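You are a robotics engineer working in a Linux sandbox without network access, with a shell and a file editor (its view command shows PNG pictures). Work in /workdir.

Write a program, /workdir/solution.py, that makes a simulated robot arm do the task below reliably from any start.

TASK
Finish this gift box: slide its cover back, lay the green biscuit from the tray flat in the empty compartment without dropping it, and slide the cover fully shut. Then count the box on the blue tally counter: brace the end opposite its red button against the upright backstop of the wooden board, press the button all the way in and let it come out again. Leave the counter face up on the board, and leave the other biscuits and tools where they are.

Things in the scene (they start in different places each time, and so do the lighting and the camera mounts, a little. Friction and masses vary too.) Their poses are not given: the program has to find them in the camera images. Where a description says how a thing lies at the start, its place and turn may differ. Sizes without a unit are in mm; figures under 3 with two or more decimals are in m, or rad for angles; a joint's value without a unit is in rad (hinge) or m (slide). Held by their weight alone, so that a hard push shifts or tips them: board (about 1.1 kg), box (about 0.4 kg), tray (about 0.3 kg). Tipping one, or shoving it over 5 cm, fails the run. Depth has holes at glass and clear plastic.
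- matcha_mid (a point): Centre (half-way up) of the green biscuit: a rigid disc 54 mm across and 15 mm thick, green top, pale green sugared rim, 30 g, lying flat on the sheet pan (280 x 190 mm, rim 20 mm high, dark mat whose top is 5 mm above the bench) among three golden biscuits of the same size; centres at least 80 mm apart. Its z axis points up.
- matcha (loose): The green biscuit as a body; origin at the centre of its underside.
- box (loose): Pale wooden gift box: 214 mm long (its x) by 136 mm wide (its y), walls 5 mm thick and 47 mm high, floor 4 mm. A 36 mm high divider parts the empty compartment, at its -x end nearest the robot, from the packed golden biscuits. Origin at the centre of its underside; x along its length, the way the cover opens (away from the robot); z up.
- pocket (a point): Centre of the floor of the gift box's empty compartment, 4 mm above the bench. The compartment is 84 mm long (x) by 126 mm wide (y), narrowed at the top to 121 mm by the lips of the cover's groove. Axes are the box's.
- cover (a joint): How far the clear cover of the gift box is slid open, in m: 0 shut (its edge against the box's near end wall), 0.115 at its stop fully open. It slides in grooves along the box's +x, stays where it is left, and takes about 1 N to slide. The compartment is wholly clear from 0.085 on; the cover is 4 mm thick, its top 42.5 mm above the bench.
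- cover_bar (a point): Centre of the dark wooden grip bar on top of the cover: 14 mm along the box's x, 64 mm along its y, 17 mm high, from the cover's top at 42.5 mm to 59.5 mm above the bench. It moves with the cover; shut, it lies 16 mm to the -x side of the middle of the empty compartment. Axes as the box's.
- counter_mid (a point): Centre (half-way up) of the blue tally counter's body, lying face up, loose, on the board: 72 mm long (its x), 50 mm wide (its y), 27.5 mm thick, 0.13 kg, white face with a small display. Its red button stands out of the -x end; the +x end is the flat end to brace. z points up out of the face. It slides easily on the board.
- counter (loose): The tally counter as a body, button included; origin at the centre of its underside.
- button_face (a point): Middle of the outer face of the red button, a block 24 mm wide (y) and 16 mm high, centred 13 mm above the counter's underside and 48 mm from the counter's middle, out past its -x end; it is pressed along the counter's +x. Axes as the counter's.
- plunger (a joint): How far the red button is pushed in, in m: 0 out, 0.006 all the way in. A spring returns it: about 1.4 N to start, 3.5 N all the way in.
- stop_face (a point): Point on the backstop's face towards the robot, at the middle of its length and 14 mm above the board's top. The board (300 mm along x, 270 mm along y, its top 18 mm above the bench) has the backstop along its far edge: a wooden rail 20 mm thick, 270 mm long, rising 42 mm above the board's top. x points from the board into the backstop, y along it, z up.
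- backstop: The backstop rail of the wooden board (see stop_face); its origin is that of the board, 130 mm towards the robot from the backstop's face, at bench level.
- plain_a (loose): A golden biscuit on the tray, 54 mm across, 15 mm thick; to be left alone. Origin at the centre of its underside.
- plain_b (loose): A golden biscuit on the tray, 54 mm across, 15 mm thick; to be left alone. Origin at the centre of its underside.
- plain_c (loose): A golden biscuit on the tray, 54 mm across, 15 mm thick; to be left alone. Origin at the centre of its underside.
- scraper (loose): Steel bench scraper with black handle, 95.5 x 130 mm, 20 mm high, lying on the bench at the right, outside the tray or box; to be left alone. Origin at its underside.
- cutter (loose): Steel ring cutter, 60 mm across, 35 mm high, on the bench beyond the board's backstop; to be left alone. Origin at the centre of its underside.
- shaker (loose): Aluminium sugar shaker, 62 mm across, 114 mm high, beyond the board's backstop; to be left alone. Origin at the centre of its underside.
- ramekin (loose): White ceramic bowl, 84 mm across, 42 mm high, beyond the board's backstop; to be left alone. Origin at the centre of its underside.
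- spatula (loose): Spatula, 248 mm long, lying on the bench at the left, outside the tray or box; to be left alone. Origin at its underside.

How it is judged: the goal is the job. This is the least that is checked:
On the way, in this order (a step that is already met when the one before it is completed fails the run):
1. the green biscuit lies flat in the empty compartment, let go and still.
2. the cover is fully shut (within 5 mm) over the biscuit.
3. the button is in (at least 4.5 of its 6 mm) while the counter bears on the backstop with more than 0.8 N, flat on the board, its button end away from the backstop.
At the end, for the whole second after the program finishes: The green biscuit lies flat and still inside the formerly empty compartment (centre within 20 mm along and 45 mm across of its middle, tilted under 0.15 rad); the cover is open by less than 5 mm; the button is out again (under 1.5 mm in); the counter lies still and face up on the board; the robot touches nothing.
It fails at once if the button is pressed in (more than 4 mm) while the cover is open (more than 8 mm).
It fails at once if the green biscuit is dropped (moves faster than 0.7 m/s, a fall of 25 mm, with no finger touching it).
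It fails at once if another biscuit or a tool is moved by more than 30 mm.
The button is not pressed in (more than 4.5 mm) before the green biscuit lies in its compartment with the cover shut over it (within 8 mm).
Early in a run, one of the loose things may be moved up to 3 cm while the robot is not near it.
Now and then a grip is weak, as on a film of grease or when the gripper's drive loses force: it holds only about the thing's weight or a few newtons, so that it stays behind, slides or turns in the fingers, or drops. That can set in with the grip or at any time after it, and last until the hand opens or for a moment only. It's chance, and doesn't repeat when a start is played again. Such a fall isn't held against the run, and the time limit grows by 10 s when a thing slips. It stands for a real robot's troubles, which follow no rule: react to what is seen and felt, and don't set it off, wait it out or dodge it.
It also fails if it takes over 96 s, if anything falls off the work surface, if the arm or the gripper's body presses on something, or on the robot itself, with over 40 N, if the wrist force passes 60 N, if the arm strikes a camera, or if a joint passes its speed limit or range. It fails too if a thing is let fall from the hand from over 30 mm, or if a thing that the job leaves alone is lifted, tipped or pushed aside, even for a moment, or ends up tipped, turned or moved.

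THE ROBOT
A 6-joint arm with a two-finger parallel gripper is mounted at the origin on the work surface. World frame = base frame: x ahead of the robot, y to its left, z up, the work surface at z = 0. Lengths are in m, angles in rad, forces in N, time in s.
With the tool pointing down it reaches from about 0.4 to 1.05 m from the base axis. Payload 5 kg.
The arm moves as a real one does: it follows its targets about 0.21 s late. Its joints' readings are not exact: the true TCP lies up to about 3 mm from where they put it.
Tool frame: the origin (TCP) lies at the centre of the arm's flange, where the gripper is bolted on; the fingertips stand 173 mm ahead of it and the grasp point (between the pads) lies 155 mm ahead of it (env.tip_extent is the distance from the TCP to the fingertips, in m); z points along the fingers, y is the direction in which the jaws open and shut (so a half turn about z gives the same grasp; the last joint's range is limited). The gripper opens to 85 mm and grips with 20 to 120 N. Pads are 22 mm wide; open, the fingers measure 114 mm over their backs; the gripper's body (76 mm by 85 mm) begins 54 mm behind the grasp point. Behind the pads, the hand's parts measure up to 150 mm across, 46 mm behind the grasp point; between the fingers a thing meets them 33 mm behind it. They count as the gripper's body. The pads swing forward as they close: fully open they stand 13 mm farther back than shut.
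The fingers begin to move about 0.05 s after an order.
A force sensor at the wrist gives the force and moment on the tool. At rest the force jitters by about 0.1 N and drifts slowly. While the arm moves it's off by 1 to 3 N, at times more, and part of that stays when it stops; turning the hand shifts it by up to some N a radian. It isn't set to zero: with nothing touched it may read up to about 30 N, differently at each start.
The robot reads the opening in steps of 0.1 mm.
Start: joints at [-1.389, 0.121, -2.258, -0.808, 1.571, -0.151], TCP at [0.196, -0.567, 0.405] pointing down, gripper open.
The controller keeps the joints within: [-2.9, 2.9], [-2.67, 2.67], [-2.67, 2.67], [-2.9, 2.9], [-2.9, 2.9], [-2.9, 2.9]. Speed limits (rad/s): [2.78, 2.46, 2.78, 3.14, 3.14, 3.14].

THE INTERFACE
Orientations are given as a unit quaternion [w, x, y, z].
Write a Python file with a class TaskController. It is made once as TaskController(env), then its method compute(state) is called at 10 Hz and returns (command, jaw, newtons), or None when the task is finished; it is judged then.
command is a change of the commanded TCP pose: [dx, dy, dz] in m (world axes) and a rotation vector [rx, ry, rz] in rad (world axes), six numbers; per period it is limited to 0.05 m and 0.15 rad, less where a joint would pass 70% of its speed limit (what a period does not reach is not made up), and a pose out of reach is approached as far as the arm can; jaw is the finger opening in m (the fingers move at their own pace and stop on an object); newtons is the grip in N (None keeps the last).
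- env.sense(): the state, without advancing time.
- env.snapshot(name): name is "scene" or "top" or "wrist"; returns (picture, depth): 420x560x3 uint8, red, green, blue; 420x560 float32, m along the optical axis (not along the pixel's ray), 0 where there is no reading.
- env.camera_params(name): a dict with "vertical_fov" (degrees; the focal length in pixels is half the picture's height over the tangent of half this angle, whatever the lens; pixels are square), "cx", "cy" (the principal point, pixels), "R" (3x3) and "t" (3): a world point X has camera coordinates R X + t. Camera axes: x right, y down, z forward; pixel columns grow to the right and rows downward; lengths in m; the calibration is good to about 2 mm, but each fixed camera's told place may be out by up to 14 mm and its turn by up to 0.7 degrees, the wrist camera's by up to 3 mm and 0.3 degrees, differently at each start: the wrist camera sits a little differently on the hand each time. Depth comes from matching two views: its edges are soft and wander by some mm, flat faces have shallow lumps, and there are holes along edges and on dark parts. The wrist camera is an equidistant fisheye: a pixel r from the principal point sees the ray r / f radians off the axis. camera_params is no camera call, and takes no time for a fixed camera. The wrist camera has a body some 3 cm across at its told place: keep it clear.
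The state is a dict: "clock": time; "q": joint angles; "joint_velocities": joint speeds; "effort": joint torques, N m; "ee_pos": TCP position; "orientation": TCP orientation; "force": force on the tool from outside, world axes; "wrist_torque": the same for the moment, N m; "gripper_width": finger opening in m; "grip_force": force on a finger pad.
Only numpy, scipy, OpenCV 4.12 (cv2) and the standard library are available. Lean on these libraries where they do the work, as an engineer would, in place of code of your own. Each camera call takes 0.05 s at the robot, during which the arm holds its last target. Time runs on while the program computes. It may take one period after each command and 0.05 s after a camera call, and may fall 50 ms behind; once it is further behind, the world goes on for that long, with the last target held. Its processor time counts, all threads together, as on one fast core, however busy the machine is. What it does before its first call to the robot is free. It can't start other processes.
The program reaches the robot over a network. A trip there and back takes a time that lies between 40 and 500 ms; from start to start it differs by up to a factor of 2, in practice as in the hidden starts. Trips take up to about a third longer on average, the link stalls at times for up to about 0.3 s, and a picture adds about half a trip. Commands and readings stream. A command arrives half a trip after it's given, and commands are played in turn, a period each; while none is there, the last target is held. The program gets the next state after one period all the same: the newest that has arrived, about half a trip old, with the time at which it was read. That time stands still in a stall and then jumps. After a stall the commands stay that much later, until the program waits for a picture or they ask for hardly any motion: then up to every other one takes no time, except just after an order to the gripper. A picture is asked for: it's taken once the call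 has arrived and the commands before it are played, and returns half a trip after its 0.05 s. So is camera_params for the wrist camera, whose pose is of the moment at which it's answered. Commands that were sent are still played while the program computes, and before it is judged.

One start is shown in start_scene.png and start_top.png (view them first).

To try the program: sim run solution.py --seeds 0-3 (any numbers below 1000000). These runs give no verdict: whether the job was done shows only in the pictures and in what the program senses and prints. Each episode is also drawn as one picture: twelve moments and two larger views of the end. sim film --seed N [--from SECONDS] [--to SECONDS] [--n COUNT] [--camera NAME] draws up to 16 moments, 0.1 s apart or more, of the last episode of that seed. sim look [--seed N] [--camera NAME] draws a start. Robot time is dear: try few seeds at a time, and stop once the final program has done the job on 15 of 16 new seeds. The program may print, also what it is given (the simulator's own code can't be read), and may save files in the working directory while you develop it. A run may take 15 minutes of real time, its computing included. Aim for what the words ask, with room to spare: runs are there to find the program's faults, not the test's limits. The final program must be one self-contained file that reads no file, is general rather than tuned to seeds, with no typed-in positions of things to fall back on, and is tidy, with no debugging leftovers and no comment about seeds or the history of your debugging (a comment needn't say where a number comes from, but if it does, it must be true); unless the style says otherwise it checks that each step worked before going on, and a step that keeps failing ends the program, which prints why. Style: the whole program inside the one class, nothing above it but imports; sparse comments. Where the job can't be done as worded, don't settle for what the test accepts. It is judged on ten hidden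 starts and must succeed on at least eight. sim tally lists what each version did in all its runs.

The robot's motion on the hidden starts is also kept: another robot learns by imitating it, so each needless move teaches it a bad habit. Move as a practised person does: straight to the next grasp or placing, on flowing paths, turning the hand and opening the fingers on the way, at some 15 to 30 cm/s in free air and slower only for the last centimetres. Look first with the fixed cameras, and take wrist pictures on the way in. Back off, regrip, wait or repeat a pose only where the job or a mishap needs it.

View /workdir/start_scene.png

View /workdir/start_top.png

```bash
cd /workdir; ls -la; sim --help; sim run --help; sim look --help; sim film --help; nproc; python3 -V
```

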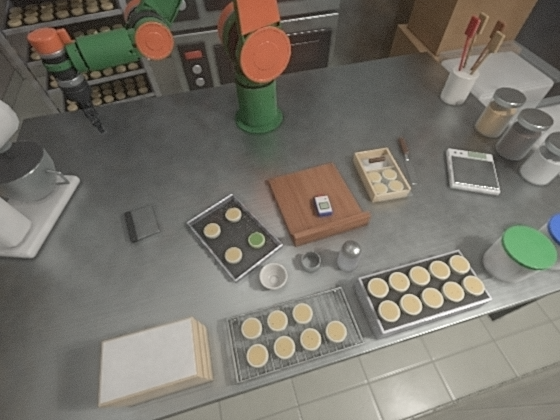

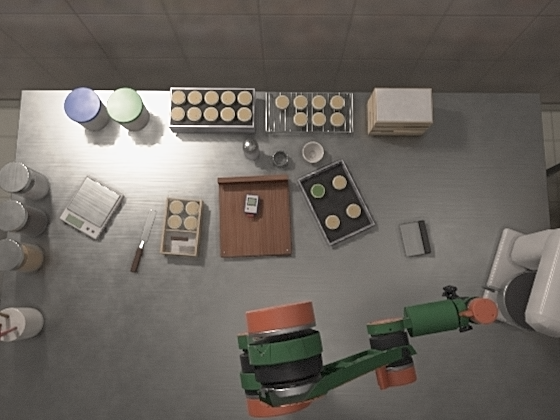

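```text
total 672
drwxr-xr-x  3 agent agent   4096 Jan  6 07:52 .
drwxr-xr-x 23 root  root    4096 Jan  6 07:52 ..
drwxr-xr-x  2 agent agent   4096 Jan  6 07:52 pics
-rw-r--r--  1 agent agent 356029 Jan  1  1970 start_scene.png
-rw-r--r--  1 agent agent 317179 Jan  1  1970 start_top.png
usage: sim [-h] {run,look,film,tally} ...

positional arguments:
  {run,look,film,tally}

options:
  -h, --help            show this help message and exit
usage: sim run [-h] [--seeds SEEDS] [--film] program

positional arguments:
  program

options:
  -h, --help     show this help message and exit
  --seeds SEEDS
  --film
usage: sim look [-h] [--seed SEED] [--camera CAMERA]

options:
  -h, --help       show this help message and exit
  --seed SEED
  --camera CAMERA
usage: sim film [-h] [--seed SEED] [--from START] [--to STOP] [--n N]
                [--camera CAMERA]

options:
  -h, --help       show this help message and exit
  --seed SEED
  --from START
  --to STOP
  --n N
  --camera CAMERA
4
Python 3.13.15
```

```bash
cd /workdir; mkdir -p data; cat > probe.py <<'E'
import numpy as np, pickle, time, os
class TaskController:
    def __init__(s, env):
        s.env=env
        d={}
        st=env.sense(); d['st']=st
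        print(st, env.tip_extent)
        for n in ['top','scene','wrist']:
            d[n]=env.snapshot(n); d[n+'_p']=env.camera_params(n)
            print(n,d[n+'_p'],env.sense()['clock'])
        d['top2']=env.snapshot('top')
        pickle.dump(d,open('/workdir/data/p_%d.pkl'%(time.time()*1000),'wb'))
    def compute(s,st): return None
E
sim run probe.py --seeds 0-5; ls data pics
```

```text
seed 0: ran (2.12 s)
  peaks (forces smoothed over 0.04 s; joint_speed as a share of its limit): {'wrist_N': 0.04, 'joint_speed': 0.0}
  printed:
    {'clock': 0.0, 'q': array([-1.38910209,  0.12127362, -2.25866549, -0.80800393,  1.57079999,
           -0.15110484]), 'joint_velocities': array([ 6.94086687e-04, -4.35904361e-04, -1.13077380e-03, -6.14913509e-04,
           -1.03205036e-03, -5.90744503e-05]), 'effort': array([ 3.39466064e-02, -5.29737757e+01,  3.15674177e+01, -8.38584601e+00,
           -7.12186847e-03,  1.59982033e-02]), 'ee_pos': array([ 0.19595949, -0.56688296,  0.4041423 ]), 'orientation': array([-3.97752727e-04,  8.14459748e-01, -5.80219781e-01, -4.07481183e-04]), 'force': array([ 2.89548469,  5.42487757, -9.07772335]), 'wrist_torque': array([ 0.1799075 , -0.01215543,  0.05130231]), 'grip_force': 0.0, 'gripper_width': 0.085455} 0.1734
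    top {'vertical_fov': 46.44550434691767, 'cx': 281.1780061315589, 'cy': 213.02621701426375, 'R': array([[ 5.23723718e-03, -9.99985941e-01,  8.30174505e-04],
           [-9.85477012e-01, -5.30215366e-03, -1.69726089e-01],
           [ 1.69728105e-01,  7.07778937e-05, -9.85490926e-01]]), 't': array([-0.03045233,  0.55291542,  1.8235635 ])} 0.1417
    scene {'vertical_fov': 69.30127317091963, 'cx': 283.0808588001809, 'cy': 209.8758115200995, 'R': array([[ 0.31022949,  0.95061742,  0.00917482],
           [ 0.7704229 , -0.24574624, -0.58826638],
           [-0.55696159,  0.18956607, -0.80861517]]), 't': array([-0.14043604, -0.38572006,  1.40639748])} 0.325
    wrist {'vertical_fov': 65.70646984690485, 'cx': 282.1402465306584, 'cy': 208.39840302583892, 'R': array([[-9.44713129e-01, -3.27897052e-01,  7.91882488e-04],
           [-3.14492269e-01,  9.06770442e-01,  2.80823748e-01],
           [-9.27993349e-02,  2.65048841e-01, -9.59759030e-01]]), 't': array([-0.00713045,  0.5377492 ,  0.54609742])} 0.5917
seed 1: ran (2.15 s)
  peaks (forces smoothed over 0.04 s; joint_speed as a share of its limit): {'wrist_N': 0.04, 'joint_speed': 0.0}
  printed:
    {'clock': 0.0, 'q': array([-1.38909985,  0.12127567, -2.25866862, -0.80800617,  1.57080062,
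           -0.1510989 ]), 'joint_velocities': array([-2.73084599e-04,  2.45883943e-04, -9.24492836e-04, -9.10337232e-05,
            1.65928543e-03,  1.16127360e-03]), 'effort': array([ 4.26024079e-02, -5.30261173e+01,  3.15871733e+01, -8.37991827e+00,
            3.69861696e-02,  3.72025497e-02]), 'ee_pos': array([ 0.19596064, -0.56688165,  0.40413996]), 'orientation': array([-3.99006161e-04,  8.14458676e-01, -5.80221284e-01, -4.08321706e-04]), 'force': array([ 0.76910819, -5.27168615, -2.34351161]), 'wrist_torque': array([0.02311443, 0.00517854, 0.01324971]), 'grip_force': 0.0, 'gripper_width': 0.085455} 0.1734
    top {'vertical_fov': 46.44550434691767, 'cx': 281.1780061315589, 'cy': 213.02621701426375, 'R': array([[ 0.01444148, -0.99984045,  0.01051291],
           [-0.9845374 , -0.01605458, -0.17443726],
           [ 0.1745782 , -0.00783122, -0.98461217]]), 't': array([-0.02682465,  0.54704669,  1.79847783])} 0.15
    scene {'vertical_fov': 69.30127317091963, 'cx': 283.0808588001809, 'cy': 209.8758115200995, 'R': array([[ 0.31244327,  0.94991379, -0.00655715],
           [ 0.79247353, -0.26445218, -0.54959144],
           [-0.52379854,  0.16651978, -0.83540784]]), 't': array([-0.14684862, -0.43807349,  1.37192557])} 0.3333
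    wrist {'vertical_fov': 65.70646984690485, 'cx': 282.1402465306584, 'cy': 208.39840302583892, 'R': array([[-9.44713172e-01, -3.27896930e-01,  7.91844298e-04],
           [-3.14492150e-01,  9.06770445e-01,  2.80823873e-01],
           [-9.27993068e-02,  2.65048983e-01, -9.59758993e-01]]), 't': array([-0.00712912,  0.53774925,  0.54609752])} 0.6167
seed 2: ran (2.13 s)
  peaks (forces smoothed over 0.04 s; joint_speed as a share of its limit): {'wrist_N': 0.04, 'joint_speed': 0.0}
  printed:
    {'clock': 0.0, 'q': array([-1.38909683,  0.12127575, -2.25866718, -0.80800414,  1.57079818,
           -0.1510971 ]), 'joint_velocities': array([-0.0004475 , -0.00062734,  0.00115923,  0.0004718 ,  0.0009816 ,
           -0.00108748]), 'effort': array([ 3.40899988e-02, -5.30613019e+01,  3.15658579e+01, -8.38664174e+00,
           -3.50000683e-03, -2.87204147e-02]), 'ee_pos': array([ 0.19596229, -0.56688148,  0.40414017]), 'orientation': array([-3.98358003e-04,  8.14459031e-01, -5.80220787e-01, -4.09408572e-04]), 'force': array([-0.21774174, -1.92662928, -7.81686739]), 'wrist_torque': array([ 0.04324755, -0.11664536,  0.02916572]), 'grip_force': 0.0, 'gripper_width': 0.085455} 0.1734
    top {'vertical_fov': 46.44550434691767, 'cx': 281.1780061315589, 'cy': 213.02621701426375, 'R': array([[ 0.00108823, -0.99977312, -0.02127244],
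           [-0.98464929,  0.00264164, -0.17452451],
           [ 0.17454111,  0.02113581, -0.98442302]]), 't': array([0.00324202, 0.55392974, 1.80811631])} 0.1417
    scene {'vertical_fov': 69.30127317091963, 'cx': 283.0808588001809, 'cy': 209.8758115200995, 'R': array([[ 0.30863559,  0.95102477,  0.01720345],
           [ 0.78357484, -0.24395691, -0.57139784],
           [-0.5392166 ,  0.1898339 , -0.82049287]]), 't': array([-0.16745099, -0.3916193 ,  1.36393706])} 0.325
    wrist {'vertical_fov': 65.70646984690485, 'cx': 282.1402465306584, 'cy': 208.39840302583892, 'R': array([[-9.44713129e-01, -3.27897052e-01,  7.91940761e-04],
           [-3.14492260e-01,  9.06770465e-01,  2.80823687e-01],
           [-9.27993677e-02,  2.65048765e-01, -9.59759048e-01]]), 't': array([-0.0071325 ,  0.53774774,  0.54609942])} 0.6
seed 3: ran (1.89 s)
  peaks (forces smoothed over 0.04 s; joint_speed as a share of its limit): {'wrist_N': 0.04, 'joint_speed': 0.0}
  printed:
    {'clock': 0.0, 'q': array([-1.38909901,  0.12127535, -2.25866942, -0.8080044 ,  1.57080364,
           -0.15110009]), 'joint_velocities': array([-0.00067783,  0.00069814,  0.00042289,  0.0007502 , -0.00014216,
           -0.00075904]), 'effort': array([ 6.82127296e-04, -5.31204155e+01,  3.15568654e+01, -8.34186057e+00,
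            1.53356484e-02, -5.69208918e-03]), 'ee_pos': array([ 0.19596122, -0.56688106,  0.40413926]), 'orientation': array([-4.00869957e-04,  8.14459263e-01, -5.80220459e-01, -4.08074479e-04]), 'force': array([2.59097285, 0.0608118 , 0.38109181]), 'wrist_torque': array([-0.01114393, -0.03214833,  0.02797342]), 'grip_force': 0.0, 'gripper_width': 0.085455} 0.1734
    top {'vertical_fov': 46.44550434691767, 'cx': 281.1780061315589, 'cy': 213.02621701426375, 'R': array([[ 0.01511878, -0.99987623,  0.00435252],
           [-0.98929824, -0.01559035, -0.14507216],
           [ 0.14512206, -0.00211263, -0.9894115 ]]), 't': array([-0.05165222,  0.53121815,  1.85021814])} 0.1083
    scene {'vertical_fov': 69.30127317091963, 'cx': 283.0808588001809, 'cy': 209.8758115200995, 'R': array([[ 0.28171145,  0.95948841, -0.00454493],
           [ 0.78559637, -0.23337012, -0.57304165],
           [-0.55088747,  0.15786191, -0.81951364]]), 't': array([-0.12385979, -0.40459864,  1.38116815])} 0.2417
    wrist {'vertical_fov': 65.70646984690485, 'cx': 282.1402465306584, 'cy': 208.39840302583892, 'R': array([[-9.44713134e-01, -3.27897038e-01,  7.91875543e-04],
           [-3.14492253e-01,  9.06770432e-01,  2.80823798e-01],
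           [-9.27993411e-02,  2.65048892e-01, -9.59759015e-01]]), 't': array([-0.00713133,  0.53774924,  0.54609719])} 0.4333
seed 4: ran (1.87 s)
  peaks (forces smoothed over 0.04 s; joint_speed as a share of its limit): {'wrist_N': 0.04, 'joint_speed': 0.0}
  printed:
    {'clock': 0.0, 'q': array([-1.38909932,  0.12127577, -2.25866781, -0.8080026 ,  1.57080109,
           -0.15110024]), 'joint_velocities': array([-0.00015816,  0.00033053, -0.00012799, -0.00065712, -0.00051139,
            0.00027362]), 'effort': array([ 2.71288963e-02, -5.30922719e+01,  3.15566867e+01, -8.37081280e+00,
           -3.91968610e-02, -2.18106010e-02]), 'ee_pos': array([ 0.19596098, -0.56688163,  0.40413942]), 'orientation': array([-4.00167561e-04,  8.14459216e-01, -5.80220525e-01, -4.09182724e-04]), 'force': array([-6.52912792, -0.61087969, -1.93771763]), 'wrist_torque': array([-0.02998509,  0.17744309,  0.06310367]), 'grip_force': 0.0, 'gripper_width': 0.085455} 0.1734
    top {'vertical_fov': 46.44550434691767, 'cx': 281.1780061315589, 'cy': 213.02621701426375, 'R': array([[-3.22772555e-02, -9.99459979e-01, -6.15868012e-03],
           [-9.84856795e-01,  3.28545981e-02, -1.70228286e-01],
           [ 1.70338700e-01,  5.70916084e-04, -9.85385408e-01]]), 't': array([-0.01479772,  0.56195884,  1.81779532])} 0.1083
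    scene {'vertical_fov': 69.30127317091963, 'cx': 283.0808588001809, 'cy': 209.8758115200995, 'R': array([[ 0.2598096 ,  0.96561771,  0.0090225 ],
           [ 0.76071427, -0.19890504, -0.61785968],
           [-0.59482163,  0.16738943, -0.78623661]]), 't': array([-0.10500953, -0.34877036,  1.41834106])} 0.2417
    wrist {'vertical_fov': 65.70646984690485, 'cx': 282.1402465306584, 'cy': 208.39840302583892, 'R': array([[-9.44713133e-01, -3.27897039e-01,  7.91871602e-04],
           [-3.14492250e-01,  9.06770417e-01,  2.80823853e-01],
           [-9.27993559e-02,  2.65048945e-01, -9.59758999e-01]]), 't': array([-0.00712743,  0.53774958,  0.54609737])} 0.425
seed 5: ran (1.99 s)
  peaks (forces smoothed over 0.04 s; joint_speed as a share of its limit): {'wrist_N': 0.04, 'joint_speed': 0.0}
  printed:
    {'clock': 0.0, 'q': array([-1.38909884,  0.12127339, -2.2586684 , -0.80800782,  1.57080151,
           -0.15110306]), 'joint_velocities': array([ 3.74743671e-04,  1.47539775e-03, -4.12030036e-04, -1.28113190e-03,
            5.65186949e-04, -8.10647324e-05]), 'effort': array([ 3.10771057e-02, -5.31654285e+01,  3.15167068e+01, -8.35241544e+00,
           -4.99099529e-02,  1.86151229e-02]), 'ee_pos': array([ 0.19596128, -0.5668815 ,  0.40414186]), 'orientation': array([-3.97878529e-04,  8.14460176e-01, -5.80219181e-01, -4.06515492e-04]), 'force': array([ 1.18304881, -6.35951354, -1.26457434]), 'wrist_torque': array([-0.44514033, -0.04706315, -0.19184564]), 'grip_force': 0.0, 'gripper_width': 0.085455} 0.1734
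    top {'vertical_fov': 46.44550434691767, 'cx': 281.1780061315589, 'cy': 213.02621701426375, 'R': array([[-0.01226227, -0.99991903,  0.00340027],
           [-0.98592965,  0.01152363, -0.16676307],
           [ 0.16671039, -0.00539732, -0.98599113]]), 't': array([-0.03110231,  0.5463542 ,  1.83127072])} 0.125
    scene {'vertical_fov': 69.30127317091963, 'cx': 283.0808588001809, 'cy': 209.8758115200995, 'R': array([[ 0.28060105,  0.95980434, -0.00622   ],
           [ 0.77652791, -0.23081915, -0.5862823 ],
           [-0.56415198,  0.15968142, -0.81008295]]), 't': array([-0.12072368, -0.40130618,  1.40836968])} 0.2833
    wrist {'vertical_fov': 65.70646984690485, 'cx': 282.1402465306584, 'cy': 208.39840302583892, 'R': array([[-9.44713134e-01, -3.27897038e-01,  7.91886614e-04],
           [-3.14492253e-01,  9.06770442e-01,  2.80823767e-01],
           [-9.27993408e-02,  2.65048858e-01, -9.59759024e-01]]), 't': array([-0.00713347,  0.5377477 ,  0.54609924])} 0.5083
6 run
data:
p_1799222006024.pkl
p_1799222006053.pkl
p_1799222006673.pkl
p_1799222006740.pkl
p_1799222011768.pkl
p_1799222013369.pkl

pics:
```

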